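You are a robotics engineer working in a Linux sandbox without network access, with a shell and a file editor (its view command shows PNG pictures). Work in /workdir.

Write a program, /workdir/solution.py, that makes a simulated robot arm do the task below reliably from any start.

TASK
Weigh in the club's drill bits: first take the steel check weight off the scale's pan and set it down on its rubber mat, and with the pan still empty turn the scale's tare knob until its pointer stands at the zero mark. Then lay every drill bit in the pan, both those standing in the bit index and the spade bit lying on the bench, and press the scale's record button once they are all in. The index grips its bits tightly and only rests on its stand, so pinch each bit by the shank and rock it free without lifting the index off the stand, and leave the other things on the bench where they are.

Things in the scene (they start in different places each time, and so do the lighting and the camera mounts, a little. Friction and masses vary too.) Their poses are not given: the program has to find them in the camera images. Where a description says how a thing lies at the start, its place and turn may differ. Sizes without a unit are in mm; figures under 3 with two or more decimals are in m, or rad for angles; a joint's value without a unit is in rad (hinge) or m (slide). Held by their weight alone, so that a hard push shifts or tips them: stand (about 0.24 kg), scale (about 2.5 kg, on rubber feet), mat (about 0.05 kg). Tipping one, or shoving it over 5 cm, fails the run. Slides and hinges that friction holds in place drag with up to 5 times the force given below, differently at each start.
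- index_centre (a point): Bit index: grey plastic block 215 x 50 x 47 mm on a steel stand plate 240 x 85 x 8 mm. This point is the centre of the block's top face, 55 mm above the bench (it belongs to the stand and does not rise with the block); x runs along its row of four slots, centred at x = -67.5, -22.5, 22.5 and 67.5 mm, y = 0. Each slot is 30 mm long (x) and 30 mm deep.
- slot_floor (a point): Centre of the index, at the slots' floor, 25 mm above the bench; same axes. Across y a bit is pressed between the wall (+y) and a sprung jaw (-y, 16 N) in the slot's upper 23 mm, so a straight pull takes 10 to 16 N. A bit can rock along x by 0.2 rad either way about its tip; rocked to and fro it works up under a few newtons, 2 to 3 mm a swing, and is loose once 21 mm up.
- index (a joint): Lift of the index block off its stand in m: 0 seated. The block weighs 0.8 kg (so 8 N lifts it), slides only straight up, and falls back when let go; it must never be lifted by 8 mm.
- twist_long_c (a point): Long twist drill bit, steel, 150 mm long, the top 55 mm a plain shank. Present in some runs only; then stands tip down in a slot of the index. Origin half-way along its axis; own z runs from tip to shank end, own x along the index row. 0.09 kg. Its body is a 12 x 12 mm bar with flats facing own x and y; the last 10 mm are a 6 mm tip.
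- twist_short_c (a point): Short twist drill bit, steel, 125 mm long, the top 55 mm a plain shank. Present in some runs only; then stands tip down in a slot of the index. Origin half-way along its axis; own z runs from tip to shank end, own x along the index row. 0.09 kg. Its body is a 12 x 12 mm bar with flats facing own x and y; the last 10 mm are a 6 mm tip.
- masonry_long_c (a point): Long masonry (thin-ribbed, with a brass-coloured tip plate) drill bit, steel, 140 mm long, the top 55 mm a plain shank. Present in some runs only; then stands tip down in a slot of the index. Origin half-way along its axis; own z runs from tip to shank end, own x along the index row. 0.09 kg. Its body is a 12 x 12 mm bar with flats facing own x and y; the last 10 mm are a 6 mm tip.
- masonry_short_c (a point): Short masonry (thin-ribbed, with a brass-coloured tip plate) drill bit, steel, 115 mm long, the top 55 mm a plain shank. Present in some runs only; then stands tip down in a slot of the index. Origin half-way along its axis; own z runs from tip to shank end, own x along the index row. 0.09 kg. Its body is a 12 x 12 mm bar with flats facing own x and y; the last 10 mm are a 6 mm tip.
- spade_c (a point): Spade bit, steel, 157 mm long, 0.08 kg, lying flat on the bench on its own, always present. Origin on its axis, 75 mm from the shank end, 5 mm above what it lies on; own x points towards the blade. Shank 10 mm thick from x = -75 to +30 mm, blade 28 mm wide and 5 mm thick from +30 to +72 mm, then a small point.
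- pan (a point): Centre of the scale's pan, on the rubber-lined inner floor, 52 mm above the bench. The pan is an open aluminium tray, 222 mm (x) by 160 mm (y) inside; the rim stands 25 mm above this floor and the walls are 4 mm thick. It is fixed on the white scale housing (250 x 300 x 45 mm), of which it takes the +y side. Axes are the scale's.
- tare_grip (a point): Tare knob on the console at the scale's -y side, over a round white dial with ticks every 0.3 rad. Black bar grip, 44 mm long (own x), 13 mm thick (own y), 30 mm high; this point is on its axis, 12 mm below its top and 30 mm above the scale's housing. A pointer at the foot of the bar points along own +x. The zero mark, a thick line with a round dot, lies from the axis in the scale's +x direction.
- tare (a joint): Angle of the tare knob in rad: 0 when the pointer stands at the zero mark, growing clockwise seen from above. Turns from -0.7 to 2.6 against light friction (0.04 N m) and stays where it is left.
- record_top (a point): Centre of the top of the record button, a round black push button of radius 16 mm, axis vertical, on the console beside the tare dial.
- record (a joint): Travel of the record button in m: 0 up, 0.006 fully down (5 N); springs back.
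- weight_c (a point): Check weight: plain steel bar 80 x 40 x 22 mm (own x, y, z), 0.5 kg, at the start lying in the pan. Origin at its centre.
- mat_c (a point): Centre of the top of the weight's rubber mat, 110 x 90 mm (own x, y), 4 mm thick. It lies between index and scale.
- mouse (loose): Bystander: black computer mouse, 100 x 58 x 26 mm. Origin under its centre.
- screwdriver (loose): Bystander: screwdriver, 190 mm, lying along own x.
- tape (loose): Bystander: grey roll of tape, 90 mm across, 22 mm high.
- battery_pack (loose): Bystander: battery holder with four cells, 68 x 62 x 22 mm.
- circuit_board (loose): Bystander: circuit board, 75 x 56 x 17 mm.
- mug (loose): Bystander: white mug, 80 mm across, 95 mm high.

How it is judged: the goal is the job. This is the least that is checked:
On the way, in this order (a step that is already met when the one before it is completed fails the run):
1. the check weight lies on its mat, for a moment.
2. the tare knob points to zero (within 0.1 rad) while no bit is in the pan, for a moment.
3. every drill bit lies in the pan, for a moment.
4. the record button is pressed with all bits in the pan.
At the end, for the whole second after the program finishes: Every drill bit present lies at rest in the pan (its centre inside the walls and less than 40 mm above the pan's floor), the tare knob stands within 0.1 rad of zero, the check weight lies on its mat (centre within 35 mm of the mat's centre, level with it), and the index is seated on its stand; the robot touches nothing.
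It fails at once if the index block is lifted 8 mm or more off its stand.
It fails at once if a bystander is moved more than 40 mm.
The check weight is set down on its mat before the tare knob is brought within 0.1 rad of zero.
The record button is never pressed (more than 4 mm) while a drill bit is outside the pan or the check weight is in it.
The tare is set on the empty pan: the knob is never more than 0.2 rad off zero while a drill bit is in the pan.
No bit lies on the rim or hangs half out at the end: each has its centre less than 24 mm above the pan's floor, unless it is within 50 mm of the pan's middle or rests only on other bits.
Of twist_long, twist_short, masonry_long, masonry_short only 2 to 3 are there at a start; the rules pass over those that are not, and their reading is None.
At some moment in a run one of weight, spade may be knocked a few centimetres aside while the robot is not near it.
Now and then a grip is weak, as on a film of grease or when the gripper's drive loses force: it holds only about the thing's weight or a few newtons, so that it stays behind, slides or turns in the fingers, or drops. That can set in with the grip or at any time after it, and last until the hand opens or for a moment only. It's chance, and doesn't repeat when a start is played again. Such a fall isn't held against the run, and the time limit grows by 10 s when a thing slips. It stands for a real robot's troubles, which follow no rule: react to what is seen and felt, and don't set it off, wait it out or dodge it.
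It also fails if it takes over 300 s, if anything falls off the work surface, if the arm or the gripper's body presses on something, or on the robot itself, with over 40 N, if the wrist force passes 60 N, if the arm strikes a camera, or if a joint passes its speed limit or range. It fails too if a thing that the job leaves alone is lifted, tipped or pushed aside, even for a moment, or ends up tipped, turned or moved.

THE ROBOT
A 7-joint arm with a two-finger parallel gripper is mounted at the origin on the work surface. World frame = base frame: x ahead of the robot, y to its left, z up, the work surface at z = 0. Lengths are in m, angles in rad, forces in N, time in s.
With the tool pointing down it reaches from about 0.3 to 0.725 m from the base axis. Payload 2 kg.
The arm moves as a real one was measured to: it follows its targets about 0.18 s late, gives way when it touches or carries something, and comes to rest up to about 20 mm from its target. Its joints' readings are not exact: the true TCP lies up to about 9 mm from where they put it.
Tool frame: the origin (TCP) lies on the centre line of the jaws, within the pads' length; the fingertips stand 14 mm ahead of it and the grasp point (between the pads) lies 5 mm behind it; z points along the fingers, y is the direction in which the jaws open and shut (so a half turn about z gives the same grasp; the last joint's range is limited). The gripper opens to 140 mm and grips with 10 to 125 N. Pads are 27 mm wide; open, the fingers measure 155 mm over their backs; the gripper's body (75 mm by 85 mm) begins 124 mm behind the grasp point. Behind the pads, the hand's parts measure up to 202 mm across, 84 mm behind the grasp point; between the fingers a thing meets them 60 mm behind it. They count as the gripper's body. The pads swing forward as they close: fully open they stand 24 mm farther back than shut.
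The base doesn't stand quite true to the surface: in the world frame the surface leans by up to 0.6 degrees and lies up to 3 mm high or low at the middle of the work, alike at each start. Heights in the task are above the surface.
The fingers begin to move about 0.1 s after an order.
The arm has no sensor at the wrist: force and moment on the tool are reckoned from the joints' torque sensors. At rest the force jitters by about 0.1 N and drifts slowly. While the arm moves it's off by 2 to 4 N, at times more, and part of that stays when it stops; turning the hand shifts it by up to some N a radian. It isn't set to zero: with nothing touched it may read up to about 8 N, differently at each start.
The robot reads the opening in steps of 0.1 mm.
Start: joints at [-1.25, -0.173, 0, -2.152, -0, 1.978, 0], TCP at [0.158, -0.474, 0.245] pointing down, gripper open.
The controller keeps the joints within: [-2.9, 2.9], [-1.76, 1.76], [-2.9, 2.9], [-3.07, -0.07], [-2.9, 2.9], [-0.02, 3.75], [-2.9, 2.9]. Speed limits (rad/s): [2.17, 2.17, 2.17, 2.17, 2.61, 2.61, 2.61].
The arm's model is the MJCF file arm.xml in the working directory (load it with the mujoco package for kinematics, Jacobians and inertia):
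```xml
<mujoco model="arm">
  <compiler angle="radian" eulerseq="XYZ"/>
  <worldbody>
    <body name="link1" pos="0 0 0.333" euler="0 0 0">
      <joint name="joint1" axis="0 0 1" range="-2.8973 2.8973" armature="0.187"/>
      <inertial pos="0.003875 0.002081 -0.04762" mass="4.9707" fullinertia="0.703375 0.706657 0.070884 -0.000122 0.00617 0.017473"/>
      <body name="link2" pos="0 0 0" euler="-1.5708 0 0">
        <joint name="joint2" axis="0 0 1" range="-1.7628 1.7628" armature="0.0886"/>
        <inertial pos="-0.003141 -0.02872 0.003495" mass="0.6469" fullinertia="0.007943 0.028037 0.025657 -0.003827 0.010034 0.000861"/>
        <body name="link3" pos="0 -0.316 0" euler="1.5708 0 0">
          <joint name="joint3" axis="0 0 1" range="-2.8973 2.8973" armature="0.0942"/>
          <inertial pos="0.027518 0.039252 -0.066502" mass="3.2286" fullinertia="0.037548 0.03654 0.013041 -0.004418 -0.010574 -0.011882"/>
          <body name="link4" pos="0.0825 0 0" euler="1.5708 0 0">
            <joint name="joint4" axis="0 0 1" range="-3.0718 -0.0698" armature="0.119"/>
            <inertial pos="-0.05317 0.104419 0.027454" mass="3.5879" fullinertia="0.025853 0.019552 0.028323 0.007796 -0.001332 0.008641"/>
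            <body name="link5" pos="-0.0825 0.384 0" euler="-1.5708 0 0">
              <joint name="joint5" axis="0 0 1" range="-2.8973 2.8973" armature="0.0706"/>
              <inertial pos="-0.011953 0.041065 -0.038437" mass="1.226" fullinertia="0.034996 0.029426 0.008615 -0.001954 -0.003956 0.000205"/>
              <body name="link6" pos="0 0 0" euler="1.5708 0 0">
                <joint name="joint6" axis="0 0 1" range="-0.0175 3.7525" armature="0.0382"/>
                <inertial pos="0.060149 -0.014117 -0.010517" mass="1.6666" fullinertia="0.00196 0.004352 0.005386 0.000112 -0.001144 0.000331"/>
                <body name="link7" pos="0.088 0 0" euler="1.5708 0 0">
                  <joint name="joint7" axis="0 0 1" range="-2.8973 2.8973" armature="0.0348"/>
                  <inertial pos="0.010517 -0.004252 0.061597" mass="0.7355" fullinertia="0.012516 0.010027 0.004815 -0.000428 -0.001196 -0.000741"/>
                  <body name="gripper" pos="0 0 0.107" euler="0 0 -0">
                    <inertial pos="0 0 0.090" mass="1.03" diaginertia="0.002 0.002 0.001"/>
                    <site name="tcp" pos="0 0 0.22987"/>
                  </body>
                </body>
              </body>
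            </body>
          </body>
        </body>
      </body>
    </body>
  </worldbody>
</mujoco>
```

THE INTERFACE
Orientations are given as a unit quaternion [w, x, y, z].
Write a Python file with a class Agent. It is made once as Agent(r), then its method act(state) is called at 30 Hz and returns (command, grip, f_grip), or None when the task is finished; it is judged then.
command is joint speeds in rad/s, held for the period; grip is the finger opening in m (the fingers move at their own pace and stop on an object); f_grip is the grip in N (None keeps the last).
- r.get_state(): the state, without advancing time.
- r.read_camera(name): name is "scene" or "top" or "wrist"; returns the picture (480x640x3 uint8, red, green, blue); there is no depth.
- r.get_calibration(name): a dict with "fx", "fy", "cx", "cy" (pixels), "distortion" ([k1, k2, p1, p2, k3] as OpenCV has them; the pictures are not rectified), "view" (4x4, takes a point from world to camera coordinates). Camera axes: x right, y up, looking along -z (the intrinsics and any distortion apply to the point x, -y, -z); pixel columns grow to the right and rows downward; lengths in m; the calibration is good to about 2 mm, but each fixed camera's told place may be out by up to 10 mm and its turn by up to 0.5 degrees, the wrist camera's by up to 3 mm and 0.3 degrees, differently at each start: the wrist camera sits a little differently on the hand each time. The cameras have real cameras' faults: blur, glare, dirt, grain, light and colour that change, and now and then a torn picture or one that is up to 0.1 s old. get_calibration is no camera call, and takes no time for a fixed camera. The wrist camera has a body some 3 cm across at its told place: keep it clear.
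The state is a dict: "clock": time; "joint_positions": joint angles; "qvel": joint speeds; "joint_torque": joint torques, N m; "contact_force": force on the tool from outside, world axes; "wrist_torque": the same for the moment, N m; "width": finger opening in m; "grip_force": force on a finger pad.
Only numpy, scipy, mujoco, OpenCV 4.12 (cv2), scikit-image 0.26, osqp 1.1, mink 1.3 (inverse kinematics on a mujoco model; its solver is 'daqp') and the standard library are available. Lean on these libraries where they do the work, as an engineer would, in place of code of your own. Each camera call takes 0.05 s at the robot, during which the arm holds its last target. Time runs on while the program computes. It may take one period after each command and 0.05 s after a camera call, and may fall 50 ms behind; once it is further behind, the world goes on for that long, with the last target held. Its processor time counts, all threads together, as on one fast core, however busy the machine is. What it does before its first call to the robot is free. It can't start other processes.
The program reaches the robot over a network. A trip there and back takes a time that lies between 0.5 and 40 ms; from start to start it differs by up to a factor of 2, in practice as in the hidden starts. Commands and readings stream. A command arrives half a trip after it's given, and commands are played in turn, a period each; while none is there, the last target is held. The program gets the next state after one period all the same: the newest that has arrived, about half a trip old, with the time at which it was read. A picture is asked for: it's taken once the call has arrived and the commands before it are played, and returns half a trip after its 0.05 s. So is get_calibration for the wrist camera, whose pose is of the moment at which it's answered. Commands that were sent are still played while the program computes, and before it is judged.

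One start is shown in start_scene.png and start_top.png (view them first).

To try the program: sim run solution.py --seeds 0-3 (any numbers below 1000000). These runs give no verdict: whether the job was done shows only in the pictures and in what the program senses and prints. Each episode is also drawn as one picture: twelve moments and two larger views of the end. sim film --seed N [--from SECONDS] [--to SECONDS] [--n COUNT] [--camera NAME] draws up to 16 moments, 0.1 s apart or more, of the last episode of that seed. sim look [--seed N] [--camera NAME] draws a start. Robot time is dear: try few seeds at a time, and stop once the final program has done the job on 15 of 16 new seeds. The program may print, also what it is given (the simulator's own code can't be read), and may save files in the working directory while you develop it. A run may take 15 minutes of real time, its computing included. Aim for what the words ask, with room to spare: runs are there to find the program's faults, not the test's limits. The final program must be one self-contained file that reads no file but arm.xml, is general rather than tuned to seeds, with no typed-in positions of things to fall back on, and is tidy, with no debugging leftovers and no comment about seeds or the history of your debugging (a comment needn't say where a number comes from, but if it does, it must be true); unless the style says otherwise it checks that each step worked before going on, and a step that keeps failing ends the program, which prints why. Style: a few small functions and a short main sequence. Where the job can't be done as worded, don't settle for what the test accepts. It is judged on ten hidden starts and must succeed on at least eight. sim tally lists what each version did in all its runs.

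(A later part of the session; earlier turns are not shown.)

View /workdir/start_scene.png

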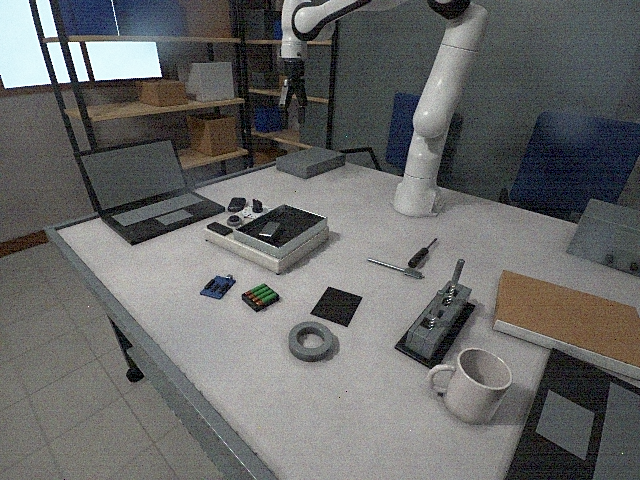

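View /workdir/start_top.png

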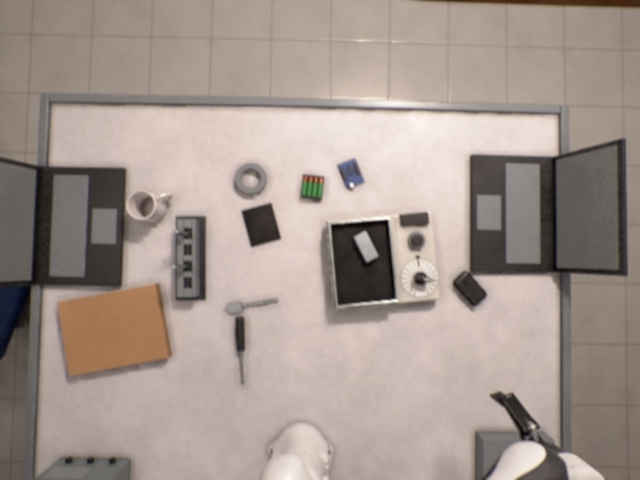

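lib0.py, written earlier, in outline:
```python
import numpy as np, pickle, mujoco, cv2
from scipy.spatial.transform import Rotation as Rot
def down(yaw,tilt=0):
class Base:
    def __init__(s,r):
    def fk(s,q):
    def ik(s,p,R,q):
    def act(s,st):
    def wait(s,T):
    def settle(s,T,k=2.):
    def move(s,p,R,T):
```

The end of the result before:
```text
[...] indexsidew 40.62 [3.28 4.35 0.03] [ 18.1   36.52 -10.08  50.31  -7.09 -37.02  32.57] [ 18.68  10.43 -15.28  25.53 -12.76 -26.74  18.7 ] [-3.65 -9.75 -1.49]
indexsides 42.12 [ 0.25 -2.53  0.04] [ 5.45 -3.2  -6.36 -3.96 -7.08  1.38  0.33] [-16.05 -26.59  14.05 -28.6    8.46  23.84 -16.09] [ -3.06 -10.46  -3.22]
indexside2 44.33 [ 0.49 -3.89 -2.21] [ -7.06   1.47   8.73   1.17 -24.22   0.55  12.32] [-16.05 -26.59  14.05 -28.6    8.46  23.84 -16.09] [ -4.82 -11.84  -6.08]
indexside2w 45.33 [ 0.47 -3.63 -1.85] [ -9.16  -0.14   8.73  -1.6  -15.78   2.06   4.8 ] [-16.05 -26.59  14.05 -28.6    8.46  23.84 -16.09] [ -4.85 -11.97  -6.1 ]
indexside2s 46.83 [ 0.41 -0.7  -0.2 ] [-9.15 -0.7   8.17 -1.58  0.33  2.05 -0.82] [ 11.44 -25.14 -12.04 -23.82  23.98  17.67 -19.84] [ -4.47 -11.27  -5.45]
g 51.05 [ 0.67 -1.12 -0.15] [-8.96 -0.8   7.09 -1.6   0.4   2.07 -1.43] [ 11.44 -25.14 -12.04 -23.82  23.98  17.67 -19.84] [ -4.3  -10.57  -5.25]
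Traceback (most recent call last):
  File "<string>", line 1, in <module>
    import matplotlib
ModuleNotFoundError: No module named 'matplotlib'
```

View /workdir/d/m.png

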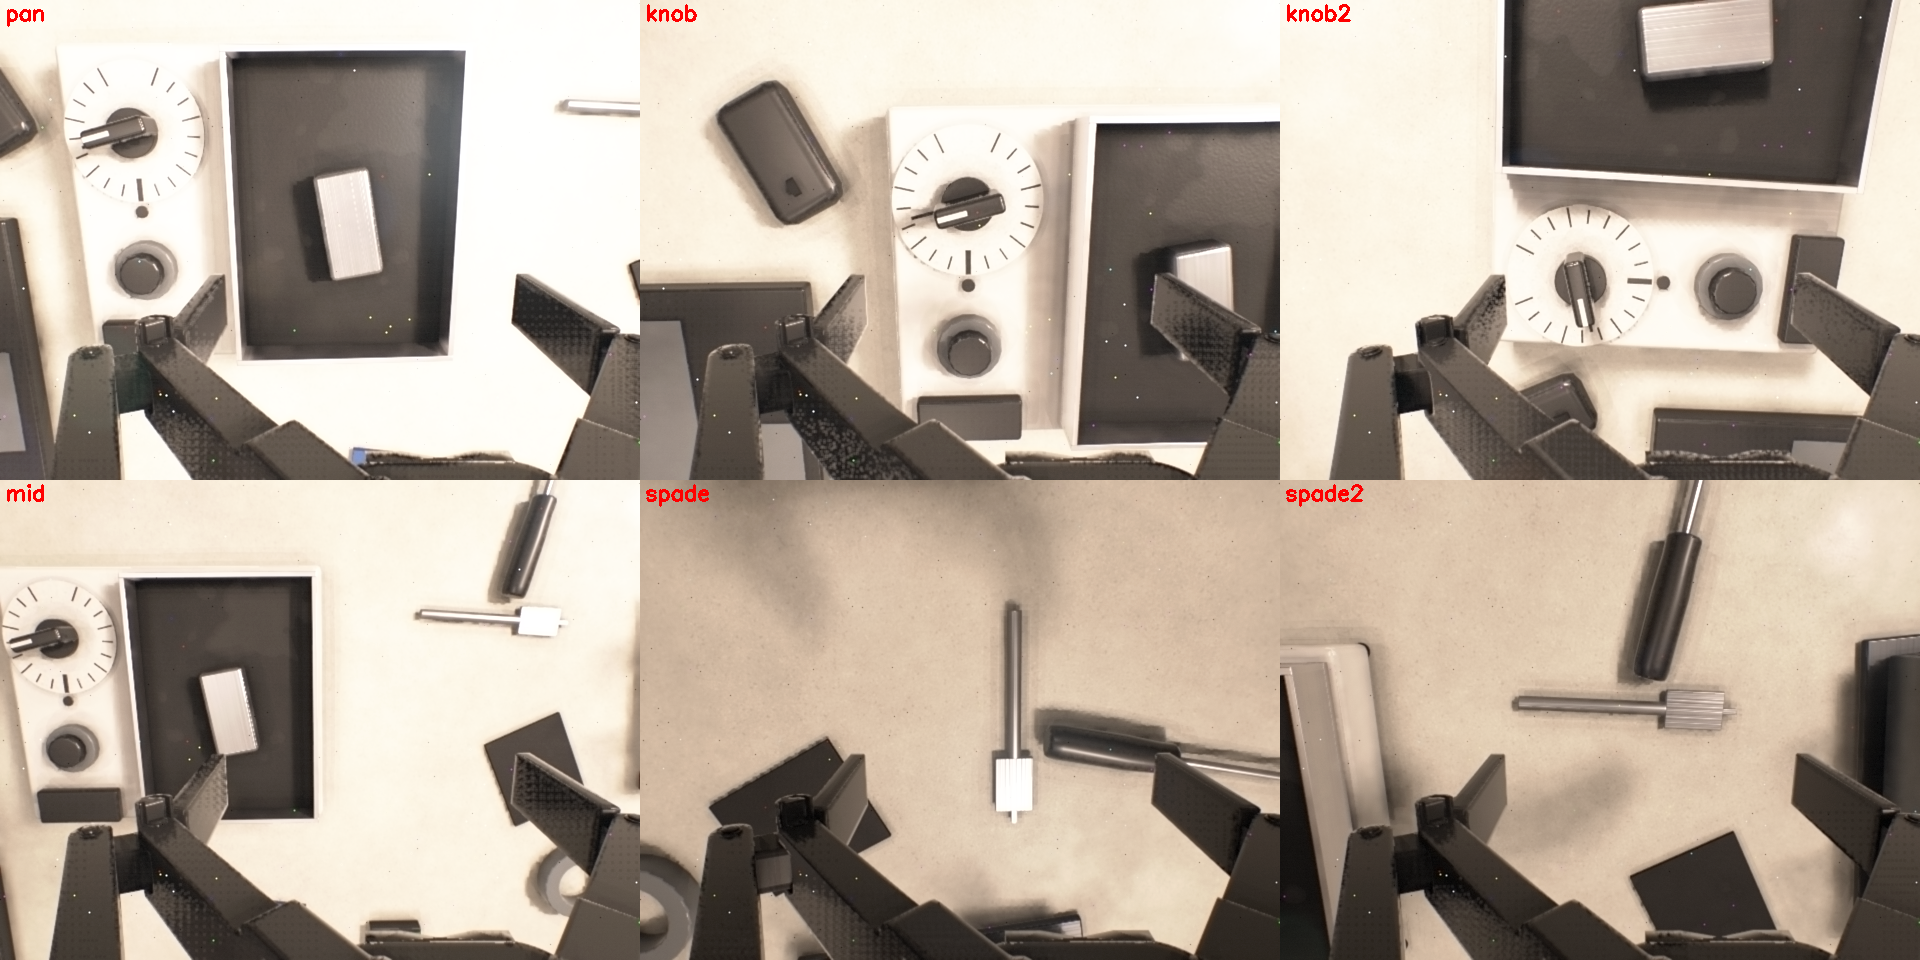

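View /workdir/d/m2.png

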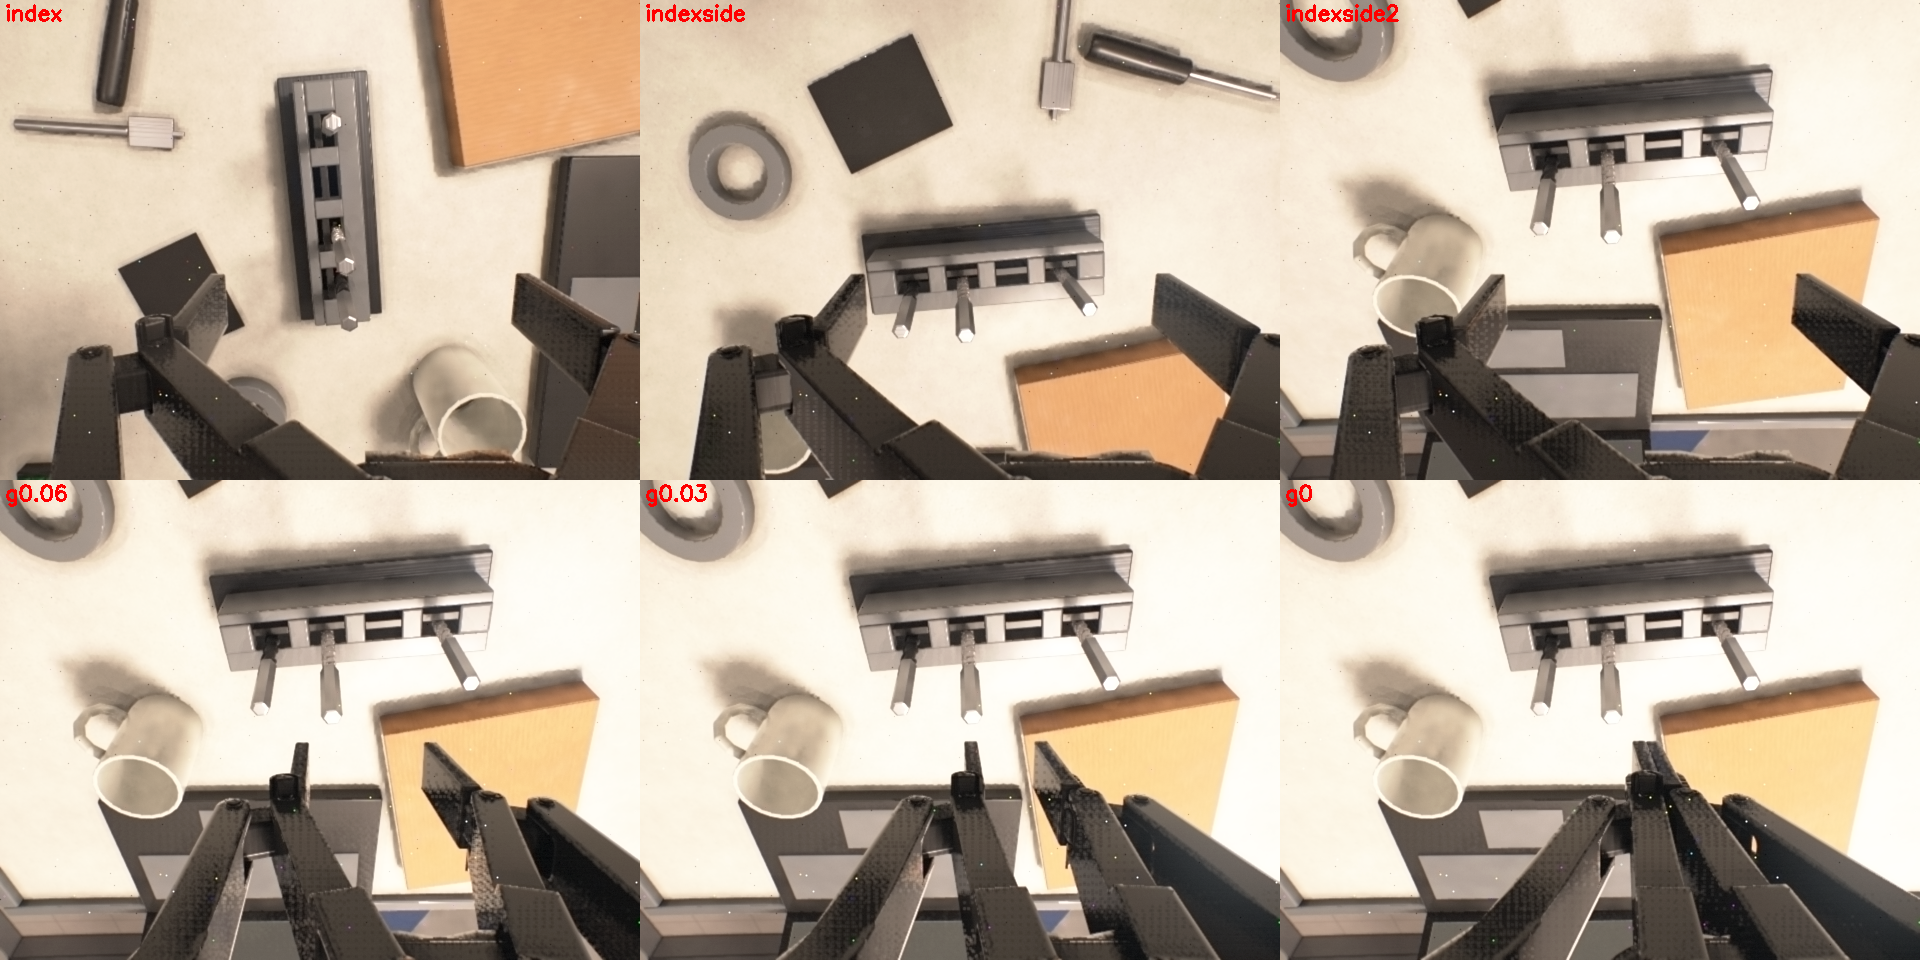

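```bash
cd /workdir; cat > t3.py <<'E'
import pickle,cv2,numpy as np,sys
from lib0 import *
from scipy.optimize import least_squares
from scipy.signal import savgol_filter
np.set_printoptions(precision=3,suppress=True,linewidth=200)
D=pickle.load(open('d/p1.pk','rb'));L=D['log'];b=Base(None)
t=np.array([l['clock'] for l in L]);q=np.array([l['joint_positions'] for l in L]);v=np.array([l['qvel'] for l in L]);qt=np.array([l['qt'] for l in L]);tau=np.array([l['joint_torque'] for l in L])
a=savgol_filter(v,5,2,deriv=1,delta=DT,axis=0)
Js=[];ID=[];G=[]
for i in range(len(L)):
    b.d.qpos[:]=q[i];b.d.qvel[:]=v[i];mujoco.mj_forward(b.m,b.d);J=np.zeros((6,7));mujoco.mj_jacSite(b.m,b.d,J[:3],J[3:],0);Js.append(J)
    M=np.zeros((7,7));mujoco.mj_fullM(b.m,M,b.d.qM) if hasattr(b.d,'qM') and False else None
    r=np.zeros(7);mujoco.mj_mulM(b.m,b.d,r,a[i].copy());c=b.d.qfrc_bias.copy()
    b.d.qvel[:]=0;mujoco.mj_forward(b.m,b.d);G.append(b.d.qfrc_bias.copy());ID.append(r+c-G[-1])
Js=np.array(Js);ID=np.array(ID);G=np.array(G)
def res(x,full=False):
    Kq,Dq,fr,Kx,Dx,dl,off,h=x[:7],x[7:14],x[14:21],x[21:23],x[23:25],x[25],x[26:33],x[33]
    qtd=np.stack([np.interp(np.arange(len(t))-dl,np.arange(len(t)),qt[:,j]) for j in range(7)],1)
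    e=qtd-q
    J=Js.copy()
    z=np.array([0,0,1.]);J[:,:3]+=h*np.cross(Js[:,3:].transpose(0,2,1),z).transpose(0,2,1)
    w=np.einsum('nij,nj->ni',J,e)*np.repeat(Kx,3)-np.einsum('nij,nj->ni',J,v)*np.repeat(Dx,3)
    T=Kq*e-Dq*v+np.einsum('nij,ni->nj',J,w)
    r=T-ID-fr*np.sign(v)-off
    if full: return T
    return np.r_[(r*(abs(v)>.02)).ravel(),(Kq[0]-40)*10]
x0=np.r_[40,30,50,25,35,25,10,4,6,5,5,3,2,1,[.5]*7,400,15,37,2,1,np.zeros(7),0]
o=least_squares(res,x0,loss='soft_l1',f_scale=.1);x=o.x
print('Kq',x[:7],'\nDq',x[7:14],'\nfr',x[14:21],'\nKx',x[21:25],'delay',x[25],x[26:], np.sqrt(np.mean(o.fun[o.fun!=0]**2)))
T=res(x,True)
for i in range(60,330,6): print(L[i]['tag'],v[i],T[i],(tau-G)[i],L[i]['contact_force'])
print(np.diff(t)[:30])
E
python t3.py
```

```text
Kq [39.999 24.777 35.02  21.961 23.226 23.348  5.822] 
Dq [5.007 5.452 4.873 4.817 2.342 2.315 0.718] 
fr [0.698 0.872 0.581 0.659 0.68  0.693 0.251] 
Kx [339.248  13.834  36.232   2.026] delay 3.1773606794586597 [ 0.023 -0.926 -0.184  0.449  0.046  0.038  0.013  0.215] 0.10500270937955994
pan [ 0.39   0.336  0.001  0.285  0.     0.04  -0.208] [-0.196 -0.243 -0.959  1.153 -0.533  0.679 -0.18 ] [ 0.786 -2.667 -0.022  4.883  0.181  2.201 -0.016] [-4.698 -0.087 -3.412]
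pan [ 0.291  0.257 -0.05   0.235 -0.03   0.006 -0.138] [-0.319 -0.581 -1.946  1.028 -0.661  0.648 -0.174] [ 1.099 -2.258 -0.73   4.198  0.064  2.224 -0.05 ] [-5.357 -1.082 -2.039]
pan [ 0.225  0.134 -0.139  0.131 -0.012  0.002 -0.088] [-0.169 -0.61  -1.573  0.97  -0.646  0.566 -0.2  ] [ 1.562 -3.633  0.083  5.882  0.425  2.821 -0.029] [-7.159 -1.694 -4.163]
panw [ 0.142  0.032 -0.143  0.036  0.     0.001 -0.039] [ 0.236 -0.403 -0.941  1.009 -0.618  0.507 -0.234] [ 2.048 -2.855  0.472  4.93   0.371  2.25  -0.037] [-5.908 -2.031 -3.014]
panw [ 0.013  0.001 -0.02   0.004 -0.001  0.    -0.01 ] [ 0.59  -0.181 -0.787  1.041 -0.603  0.498 -0.251] [ 2.429 -2.647  0.912  5.036  0.298  2.194 -0.074] [-6.118 -2.114 -3.09 ]
panw [-0.    -0.     0.     0.001  0.001 -0.001 -0.002] [ 0.636 -0.162 -0.835  1.047 -0.612  0.503 -0.249] [ 2.507 -2.55   0.732  4.901  0.192  2.181 -0.027] [-5.929 -2.242 -3.081]
panw [ 0.002  0.001 -0.    -0.    -0.     0.    -0.001] [ 0.588 -0.201 -0.862  1.081 -0.608  0.508 -0.246] [ 2.428 -2.593  0.904  4.833  0.332  2.096 -0.042] [-5.596 -2.51  -3.242]
panw [-0.     0.     0.    -0.001 -0.     0.001 -0.001] [ 0.607 -0.19  -0.852  1.077 -0.606  0.504 -0.247] [ 2.585 -2.679  0.808  4.797  0.234  2.071 -0.052] [-5.66  -2.409 -2.939]
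pans [-0.001  0.001 -0.001 -0.001 -0.    -0.    -0.001] [ 0.668 -0.224 -0.867  1.157 -0.641  0.542 -0.265] [ 2.521 -2.523  0.809  4.819  0.309  2.242 -0.022] [-5.807 -2.292 -3.048]
pans [ 0.032  0.002 -0.034  0.017 -0.024  0.001 -0.015] [ 0.624  0.013 -0.88   1.105 -0.647  0.606 -0.251] [ 2.647 -2.682  0.843  5.087  0.263  2.296 -0.046] [-6.011 -2.45  -3.289]
pans [ 0.031  0.014 -0.032  0.025 -0.024  0.001 -0.013] [ 0.628  0.012 -0.834  1.045 -0.632  0.672 -0.25 ] [ 2.504 -2.131  0.801  5.103  0.261  2.676 -0.025] [-7.157 -1.773 -2.292]
pans [ 0.018  0.017 -0.021  0.017 -0.013  0.008 -0.009] [ 0.649 -0.068 -0.798  1.073 -0.644  0.704 -0.258] [ 1.855 -2.459  0.177  5.309  0.097  2.693  0.045] [-7.025 -0.904 -2.655]
pans [ 0.009  0.011 -0.007  0.009 -0.007  0.008 -0.004] [ 0.596 -0.106 -0.857  1.079 -0.644  0.7   -0.253] [ 2.156 -3.124  0.503  5.697  0.319  2.923 -0.013] [-6.927 -1.512 -3.665]
pans [ 0.002  0.005 -0.003  0.001 -0.002  0.006 -0.002] [ 0.634 -0.156 -0.824  1.138 -0.645  0.709 -0.258] [ 2.475 -2.667  0.633  5.359  0.199  2.677  0.006] [-6.647 -1.662 -3.135]
pans [-0.001  0.    -0.    -0.001 -0.     0.003 -0.001] [ 0.648 -0.125 -0.814  1.113 -0.645  0.707 -0.259] [ 2.358 -2.799  0.806  5.487  0.224  2.794  0.024] [-7.149 -1.757 -3.136]
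knob [ 0.    -0.    -0.001  0.001  0.     0.001 -0.   ] [ 0.608 -0.113 -0.83   1.061 -0.646  0.699 -0.256] [ 2.318 -2.899  0.645  5.568  0.153  2.817  0.037] [-7.078 -1.805 -3.269]
knob [ 0.058 -0.    -0.064 -0.    -0.    -0.    -0.008] [ 0.684 -0.091 -1.031  1.045 -0.614  0.714 -0.256] [ 2.471 -2.748  0.578  5.337  0.251  2.753  0.034] [-7.243 -1.613 -3.282]
knob [ 0.06   0.012 -0.124 -0.001  0.     0.019 -0.07 ] [-0.31   0.281 -1.646  0.69  -0.623  0.702 -0.272] [ 1.469 -2.311 -0.034  5.027  0.249  2.867 -0.024] [-7.279 -1.159 -2.684]
knob [ 0.001  0.055 -0.198 -0.002 -0.001  0.06  -0.202] [-1.152  0.447 -1.725  0.386 -0.579  0.707 -0.269] [ 0.402 -2.279 -0.528  4.776  0.339  2.84   0.001] [-6.933 -0.344 -2.931]
knob [-0.109  0.101 -0.185  0.     0.     0.102 -0.298] [-1.861  0.277 -1.543  0.578 -0.493  0.7   -0.265] [-0.574 -2.381 -0.421  4.549  0.196  2.496 -0.066] [-5.57   0.128 -2.728]
knob [-0.214  0.13  -0.126  0.017 -0.     0.106 -0.334] [-0.79  -0.115 -0.716  1.308 -0.307  0.733 -0.26 ] [ 1.292 -2.281  1.256  4.149  0.657  1.921 -0.131] [-4.887 -2.401 -2.45 ]
knob [-0.202  0.141 -0.058  0.076  0.001  0.062 -0.257] [ 0.055 -0.343 -0.063  1.254 -0.166  0.711 -0.247] [ 2.576 -2.329  2.362  4.21   1.021  2.036  0.012] [-6.381 -2.778 -2.048]
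knob [-0.123  0.096 -0.001  0.068 -0.003  0.023 -0.125] [ 0.253 -0.551  0.099  1.187 -0.119  0.703 -0.233] [ 2.782 -2.695  2.651  4.545  1.078  2.192  0.015] [-7.084 -2.642 -2.022]
knobw [-0.017  0.027  0.001  0.026  0.001  0.001 -0.02 ] [-0.301 -0.423  0.179  1.119 -0.172  0.687 -0.238] [ 1.922 -3.468  2.555  5.673  0.95   2.825  0.014] [-8.085 -0.635 -3.041]
knobw [-0.001 -0.001 -0.001  0.005 -0.     0.    -0.001] [-0.474 -0.115  0.079  1.018 -0.18   0.641 -0.251] [ 1.728 -3.256  2.504  5.774  1.026  2.806  0.124] [-8.071  0.1   -3.097]
knobw [-0.    -0.     0.     0.     0.001 -0.    -0.001] [-0.524 -0.143  0.028  1.049 -0.186  0.651 -0.246] [ 1.67  -3.342  2.408  5.755  1.05   2.81   0.163] [-8.17  -0.059 -3.14 ]
knobw [ 0.002 -0.     0.001  0.001  0.001 -0.    -0.001] [-0.57  -0.134 -0.01   1.041 -0.183  0.648 -0.239] [ 1.707 -3.256  2.369  5.687  0.938  2.81   0.033] [-7.788 -0.267 -3.156]
knobw [ 0.001  0.001  0.     0.001 -0.002  0.     0.   ] [-0.543 -0.157  0.017  1.053 -0.172  0.652 -0.242] [ 1.585 -3.257  2.192  5.52   1.002  2.622  0.037] [-7.475 -0.2   -3.207]
knobs [ 0.     0.    -0.001 -0.    -0.002 -0.001  0.   ] [-0.579 -0.163  0.094  1.065 -0.147  0.658 -0.245] [ 1.34  -3.296  2.038  5.608  0.92   2.61   0.041] [-7.226  0.002 -3.326]
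knobs [-0.003  0.001  0.004  0.001 -0.    -0.001 -0.001] [-1.079 -0.169  0.378  1.017  0.053  0.635 -0.226] [ 0.925 -3.257  2.593  5.509  1.05   2.609  0.052] [-7.258  0.    -3.232]
knobs [-0.048  0.     0.045 -0.002 -0.001 -0.001  0.   ] [-1.053 -0.223  0.353  1.05   0.236  0.63  -0.221] [ 0.815 -3.259  2.535  5.244  1.527  2.456  0.05 ] [-6.967 -0.093 -3.104]
knobs [-0.047 -0.     0.044 -0.    -0.     0.    -0.002] [-0.961 -0.221  0.355  0.99   0.418  0.598 -0.212] [ 1.115 -3.014  2.712  5.276  1.691  2.503  0.098] [-7.464 -0.368 -2.74 ]
knobs [-0.027 -0.001  0.024 -0.001 -0.001  0.001  0.001] [-0.883 -0.235  0.437  0.972  0.604  0.579 -0.216] [ 1.084 -3.041  2.739  5.027  1.951  2.45   0.097] [-7.164 -0.394 -2.679]
knobs [-0.009  0.     0.01  -0.001  0.02   0.    -0.005] [-0.945 -0.279  0.39   0.968  0.649  0.568 -0.216] [ 0.996 -2.915  2.689  4.995  1.845  2.456 -0.057] [-6.862 -0.474 -2.81 ]
knobs [-0.004  0.     0.003  0.     0.021 -0.    -0.009] [-0.942 -0.303  0.385  0.943  0.644  0.552 -0.212] [ 1.586 -2.781  3.192  4.822  2.165  2.397  0.031] [-7.57  -1.235 -2.242]
knob2 [-0.001  0.    -0.001  0.001  0.015  0.001 -0.007] [-0.947 -0.325  0.387  0.915  0.638  0.53  -0.21 ] [ 1.955 -2.858  3.452  4.733  2.405  2.202 -0.062] [-7.802 -1.85  -2.265]
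knob2 [-0.019 -0.     0.019  0.    -0.001  0.     0.001] [-1.065 -0.339  0.358  0.922  0.647  0.53  -0.135] [ 1.839 -2.728  3.623  4.633  2.345  2.287  0.042] [-7.691 -1.935 -2.119]
knob2 [-0.025  0.001  0.012 -0.     0.024  0.001  0.08 ] [-1.112 -0.373  0.195  0.947  0.715  0.534  0.462] [ 2.188 -2.321  3.811  4.081  2.297  2.047  0.733] [-7.361 -2.523 -1.661]
knob2 [-0.002  0.001  0.    -0.001  0.002 -0.001  0.545] [-0.854 -0.395  0.291  0.978  0.732  0.552  0.454] [ 2.975 -2.596  4.471  4.363  2.413  2.094  0.766] [-8.273 -3.283 -1.995]
knob2 [ 0.    -0.     0.    -0.     0.002 -0.     0.956] [-0.564 -0.35   0.067  0.942  0.731  0.537  0.429] [ 1.696 -3.104  2.597  4.503  1.917  1.991  0.632] [-6.127 -1.147 -2.83 ]
knob2 [-0.     0.002 -0.    -0.     0.001  0.001  1.256] [-0.15  -0.375 -0.178  0.955  0.727  0.536  0.371] [ 0.559 -2.666  0.52   4.325  1.451  2.048  0.46 ] [-4.673  1.104 -2.22 ]
knob2 [ 0.002  0.001 -0.001  0.     0.001 -0.     1.371] [ 0.161 -0.354 -0.422  0.939  0.72   0.537  0.304] [-0.053 -1.982 -0.616  3.081  1.144  1.435  0.42 ] [-2.01   0.991 -1.559]
knob2 [-0.     0.001 -0.002  0.001  0.001  0.     1.276] [ 0.415 -0.352 -0.481  0.936  0.704  0.533  0.223] [-0.394 -1.78  -1.305  2.877  0.936  1.425  0.384] [-1.611  1.601 -1.013]
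knob2 [-0.    -0.    -0.001 -0.001 -0.001 -0.001  0.993] [ 0.389 -0.342 -0.437  0.945  0.696  0.54   0.168] [-1.097 -3.326 -2.193  3.405  0.836  1.078  0.334] [ 1.19   1.642 -4.037]
knob2 [ 0.001 -0.     0.     0.001 -0.002  0.     0.598] [ 0.097 -0.325 -0.279  0.915  0.686  0.526  0.156] [-0.913 -2.9   -1.403  3.136  0.969  1.085  0.205] [ 0.644  1.082 -3.716]
[0.025 0.033 0.033 0.033 0.033 0.033 0.033 0.033 0.033 0.033 0.033 0.033 0.033 0.033 0.033 0.033 0.033 0.033 0.033 0.033 0.033 0.033 0.033 0.033 0.033 0.033 0.033 0.033 0.033 0.033]
```

```bash
cd /workdir; cat > arm_part.py <<'E'
DT = 1 / 30
# The arm behaves as joint springs plus a Cartesian spring at the flange, with dry friction.
JOINT_K = np.array([40, 27, 40, 24, 26, 25, 6.5])
JOINT_D = np.array([5, 5.5, 5, 5, 2.5, 2.3, 0.8])
FLANGE_K, FLANGE_D = np.repeat([370, 14], 3), np.repeat([37, 2], 3)
FRICTION = np.array([0.7, 0.85, 0.58, 0.66, 0.68, 0.69, 0.25])
LAG = 3                                 # periods from a command to its effect in the readings


class Arm:
    """Follows a tool pose (pos, rot), making up for the arm's lag, friction and sag."""

    def __init__(self):
        self.model = mujoco.MjModel.from_xml_path("arm.xml")
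        self.data = mujoco.MjData(self.model)

    def start(self, q):
        self.plan = deque([q.copy()] * (LAG + 2), maxlen=LAG + 2)
        self.target, self.trim = q.copy(), np.zeros(7)
        self.pos, self.rot = self.fk(q)
        self.firm = np.ones(6)          # per world axis: 1 corrects errors, 0 gives way
        self.push = np.zeros(3)         # force to exert with the tool

    def fk(self, q):
        self.data.qpos[:] = q
        mujoco.mj_fwdPosition(self.model, self.data)
        return self.data.site_xpos[0].copy(), self.data.site_xmat[0].reshape(3, 3).copy()

    def jacobian(self, point):
        jac = np.zeros((6, 7))
        mujoco.mj_jac(self.model, self.data, jac[:3], jac[3:], point, self.model.body("gripper").id)
        return jac

    def ik(self, q):
        for _ in range(2):
            pos, rot = self.fk(q)
            jac = self.jacobian(pos)
            miss = np.r_[self.pos - pos, Rotation.from_matrix(self.rot @ rot.T).as_rotvec()]
            relax = -0.03 * q * (np.arange(7) == 2)
            q = q + relax + jac.T @ np.linalg.solve(jac @ jac.T + 1e-4 * np.eye(6), miss - jac @ relax)
        return np.clip(q, self.model.jnt_range[:, 0] + 0.08, self.model.jnt_range[:, 1] - 0.08)

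    def command(self, q):
        self.plan.append(self.ik(self.plan[-1]))
        speed = (self.plan[-1] - self.plan[-2]) / DT
        accel = (self.plan[-1] - 2 * self.plan[-2] + self.plan[-3]) / DT ** 2
        tool, flange = self.jacobian(self.pos), self.jacobian(self.data.body("gripper").xpos)
        stiffness = np.diag(JOINT_K) + flange.T * FLANGE_K @ flange
        damping = np.diag(JOINT_D) + flange.T * FLANGE_D @ flange
        error = self.plan[-1 - LAG] - q
        error -= np.linalg.pinv(tool) @ ((1 - self.firm) * (tool @ error))
        self.trim += PAR[0] * DT * stiffness @ np.clip(error, -0.01, 0.01)
        inertia = np.zeros(7)
        mujoco.mj_mulM(self.model, self.data, inertia, accel)
        torque = (inertia + damping @ speed + PAR[3] * FRICTION * np.tanh((speed + PAR[1] * error) / 0.02)
                  + self.trim + tool[:3].T @ self.push)
        wanted = self.plan[-1] + PAR[2] * error + np.linalg.solve(stiffness, torque)
        command = np.clip((wanted - self.target) / DT, -1.9, 1.9)
        self.target += command * DT
        return command
E
cat > t4.py <<'E'
import numpy as np,mujoco,itertools
from collections import deque
from scipy.spatial.transform import Rotation
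from lib0 import down
exec(open('arm_part.py').read())
def run(par,delay,fs,load):
    global PAR;PAR=par
    m=mujoco.MjModel.from_xml_path('arm.xml');m.opt.gravity[:]=0;m.opt.timestep=1/600;m.dof_frictionloss[:]=FRICTION*fs;m.dof_solimp[:,:2]=.99;d=mujoco.MjData(m)
    d.qpos[:]=[-.4,0.1,0,-2.15,0,2.25,0];a=Arm();a.start(d.qpos.copy());Q=deque([d.qpos.copy()]*(delay+1),maxlen=delay+1);prev=d.qpos.copy()
    J=np.zeros((6,7));rest=[];trk=[];hist=deque(maxlen=4)
    def step():
        a.command(d.qpos.copy()+np.random.randn(7)*2e-5);p0=Q[0].copy();Q.append(a.target.copy());hist.append(a.pos.copy())
        for k in range(20):
            mujoco.mj_jacBody(m,d,J[:3],J[3:],8);qt=p0+(Q[0]-p0)*(k+1)/20
            e=qt-d.qpos;d.qfrc_applied[:]=np.array([40,25,35,22,23,23,5.8])*e-JOINT_D*d.qvel+J.T@(np.repeat([340,14],3)*(J@e)-FLANGE_D*(J@d.qvel))+J[2]*load
            mujoco.mj_step(m,d)
        return np.linalg.norm(d.site_xpos[0]-hist[0])
    for p,yaw,T in [((.5,-.2,.17),0,1.5),((.5,-.2,.07),0,1.2),((.503,-.198,.07),0,.4),((.45,-.34,.13),-1.5,1.5),((.5,.29,.2),0,2.2),((.5,.29,.12),0,1.2),((.65,0,.1),1,2)]:
        p0,R0=a.pos,a.rot;w=Rotation.from_matrix(down(yaw)@R0.T).as_rotvec();n=int(T/DT);e=[]
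        for i in range(1,n+1):
            u=i/n;u=u**3*(10-15*u+6*u*u);a.pos=p0+u*(np.array(p)-p0);a.rot=Rotation.from_rotvec(u*w).as_matrix()@R0;e.append(step())
        trk.append(max(e));e=[step() for _ in range(45)];rest.append([e[12],e[24],max(e[30:])])
    return np.r_[np.mean(trk),np.mean(rest,0),np.max(rest,0)]*1e3
np.set_printoptions(precision=2,suppress=True,linewidth=200)
for par in [(2,0,0,0),(1,3,0,.85),(2,3,.3,.85),(2,6,.3,.85),(1.5,6,0,.85),(2,3,.6,.85),(2,2,.5,.85),(3,3,.5,.8),(1.5,4,.4,.8)]:
    print(par,run(par,2,1,1.7),run(par,3,.75,1.7),run(par,2,1.3,-3))
E
python t4.py
```

```text
(2, 0, 0, 0) [7.74 4.33 3.21 3.07 8.42 7.22 6.2 ] [ 7.52  4.57  2.97  2.54 11.12  5.64  4.24] [11.06  6.63  5.58  5.08 12.06 12.47 11.78]
(1, 3, 0, 0.85) [6.45 1.32 1.36 1.28 2.19 2.02 1.83] [5.06 3.04 2.13 1.7  7.08 3.93 2.86] [7.51 3.38 2.73 2.74 5.12 4.59 4.32]
(2, 3, 0.3, 0.85) [6.9  0.93 0.77 0.71 1.37 1.27 1.18] [6.22 1.36 0.91 0.67 2.18 1.16 1.03] [7.48 1.55 1.46 1.32 2.44 2.   2.14]
(2, 6, 0.3, 0.85) [6.85 0.91 0.63 0.6  1.29 0.92 0.84] [6.09 1.09 0.82 0.55 2.28 1.16 0.88] [7.37 1.28 1.26 1.13 2.02 1.89 2.05]
(1.5, 6, 0, 0.85) [6.62 1.2  1.05 0.92 1.77 1.52 1.31] [6.19 2.53 1.27 1.01 5.91 1.69 1.26] [7.24 2.19 1.82 1.84 4.34 2.96 2.42]
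(2, 3, 0.6, 0.85) [7.05 0.87 0.82 0.69 1.55 1.32 1.02] [5.93 1.29 0.88 0.79 2.45 1.15 0.98] [7.58 1.5  1.41 1.2  2.31 2.11 1.71]
(2, 2, 0.5, 0.85) [7.02 0.97 0.89 0.74 2.11 1.52 1.29] [6.   1.57 1.02 0.84 2.28 1.43 1.27] [7.58 1.74 1.67 1.45 2.51 2.21 2.05]
(3, 3, 0.5, 0.8) [7.46 0.85 0.72 0.61 1.31 1.17 0.94] [6.85 0.87 0.57 0.7  1.34 0.77 1.06] [8.2  1.25 1.22 0.94 2.03 1.97 1.91]
(1.5, 4, 0.4, 0.8) [6.79 1.   0.89 0.79 1.9  1.41 1.3 ] [5.37 1.75 1.24 0.98 3.38 1.96 1.15] [7.24 1.86 1.75 1.65 2.83 2.48 2.37]
```

```bash
cd /workdir; mkdir -p looks; for s in $(seq 2 41); do f=$(sim look --seed $s --camera top | sed 's/picture: //'); mv $f looks/top$s.png; done; sim tally
cat > see_part.py <<'E'
def turn(yaw):
    return Rotation.from_euler("z", yaw).as_matrix()


def place(pose, points):
    """World positions of points given in the frame of a pose (x, y, z, yaw)."""
    return np.asarray(points, float) @ turn(pose[3]).T + pose[:3]


class View:
    """A picture with its calibration."""

    def __init__(self, image, cal):
        self.image = np.float32(image)
        self.grey = self.image.mean(2)
        self.matrix = np.array([[cal["fx"], 0, cal["cx"]], [0, cal["fy"], cal["cy"]], [0, 0, 1]])
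        self.distortion = np.asarray(cal["distortion"], float)
        self.view = np.array(cal["view"], float)
        self.eye = np.linalg.inv(self.view)[:3, 3]

    def project(self, points):
        cam = (points @ self.view[:3, :3].T + self.view[:3, 3]) * [1, -1, -1]
        x, y = cam[..., 0] / cam[..., 2], cam[..., 1] / cam[..., 2]
        k1, k2, p1, p2, k3 = self.distortion
        r2 = np.minimum(x * x + y * y, 1.5)
        gain = 1 + r2 * (k1 + r2 * (k2 + r2 * k3))
        return np.stack([x * gain + 2 * p1 * x * y + p2 * (r2 + 2 * x * x),
                         y * gain + 2 * p2 * x * y + p1 * (r2 + 2 * y * y)], -1) * np.diag(self.matrix)[:2] + self.matrix[:2, 2]

    def sample(self, pixels):
        return cv2.remap(self.grey, np.float32(pixels), None, cv2.INTER_LINEAR, borderMode=cv2.BORDER_REPLICATE)
E
cat > t5.py <<'E'
import numpy as np,mujoco,cv2,pickle
from scipy.spatial.transform import Rotation
exec(open('see_part.py').read())
D=pickle.load(open('d/p1.pk','rb'))
V={x['name']:View(np.median(x['ims'],0),x['cal']) for x in D['shots']}
def ortho(v,c,z,h,res):
    n=int(2*h/res);X,Y=np.meshgrid(c[0]+h-np.arange(n)*res,c[1]+h-np.arange(n)*res,indexing='ij')
    im=cv2.remap(v.image,np.float32(v.project(np.stack([X,Y,X*0+z],-1))),None,cv2.INTER_CUBIC).clip(0,255).astype('u1')
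    for k in range(0,n,int(round(.01/res))): im[k,:8]=im[:8,k]=(255,0,0)
    return im
a=[ortho(V['knob'],(.45,-.345),.048,.08,.00025),ortho(V['knob2'],(.45,-.345),.048,.08,.00025),ortho(V['knob2'],(.55,-.345),.055,.08,.00025)]
b=[ortho(V['index'],(.45,.29),.055,.08,.00025),ortho(V['indexside'],(.55,.29),.055,.08,.00025),ortho(V['spade2'],(.435,.07),.005,.08,.00025)]
cv2.imwrite('d/m.png',np.vstack([np.hstack(a),np.hstack(b)])[...,::-1])
for k in V: print(k,V[k].eye)
E
python t5.py
```

View /workdir/d/m.png

```text
version 1, probe0.py: 2 runs, on seeds 0-1; peak wrist force 0 N, highest fall 0 mm, largest shift of a thing to be left alone 0 mm
version 2, probe1.py: 1 runs, on seeds 0; peak wrist force 1 N, highest fall 0 mm, largest shift of a thing to be left alone 0 mm
The program as it stands hasn't run.
pan [ 0.44731392 -0.22377223  0.37939292]
knob [ 0.3973621  -0.36392592  0.33929324]
knob2 [ 0.44230731 -0.26816441  0.33936954]
mid [ 0.4271293  -0.12361837  0.45985301]
spade [ 0.4584414  -0.00449932  0.30916499]
spade2 [0.36704767 0.04668756 0.30924273]
mat [0.50746965 0.10655384 0.42934162]
index [0.4471071  0.27108754 0.42950351]
indexside [0.52316799 0.16608493 0.4299787 ]
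indexside2 [0.52370518 0.14002281 0.37435177]
g0.06 [0.52369468 0.1400581  0.37439978]
g0.03 [0.52369612 0.14005162 0.37440293]
g0 [0.52369654 0.14005002 0.37440291]
```

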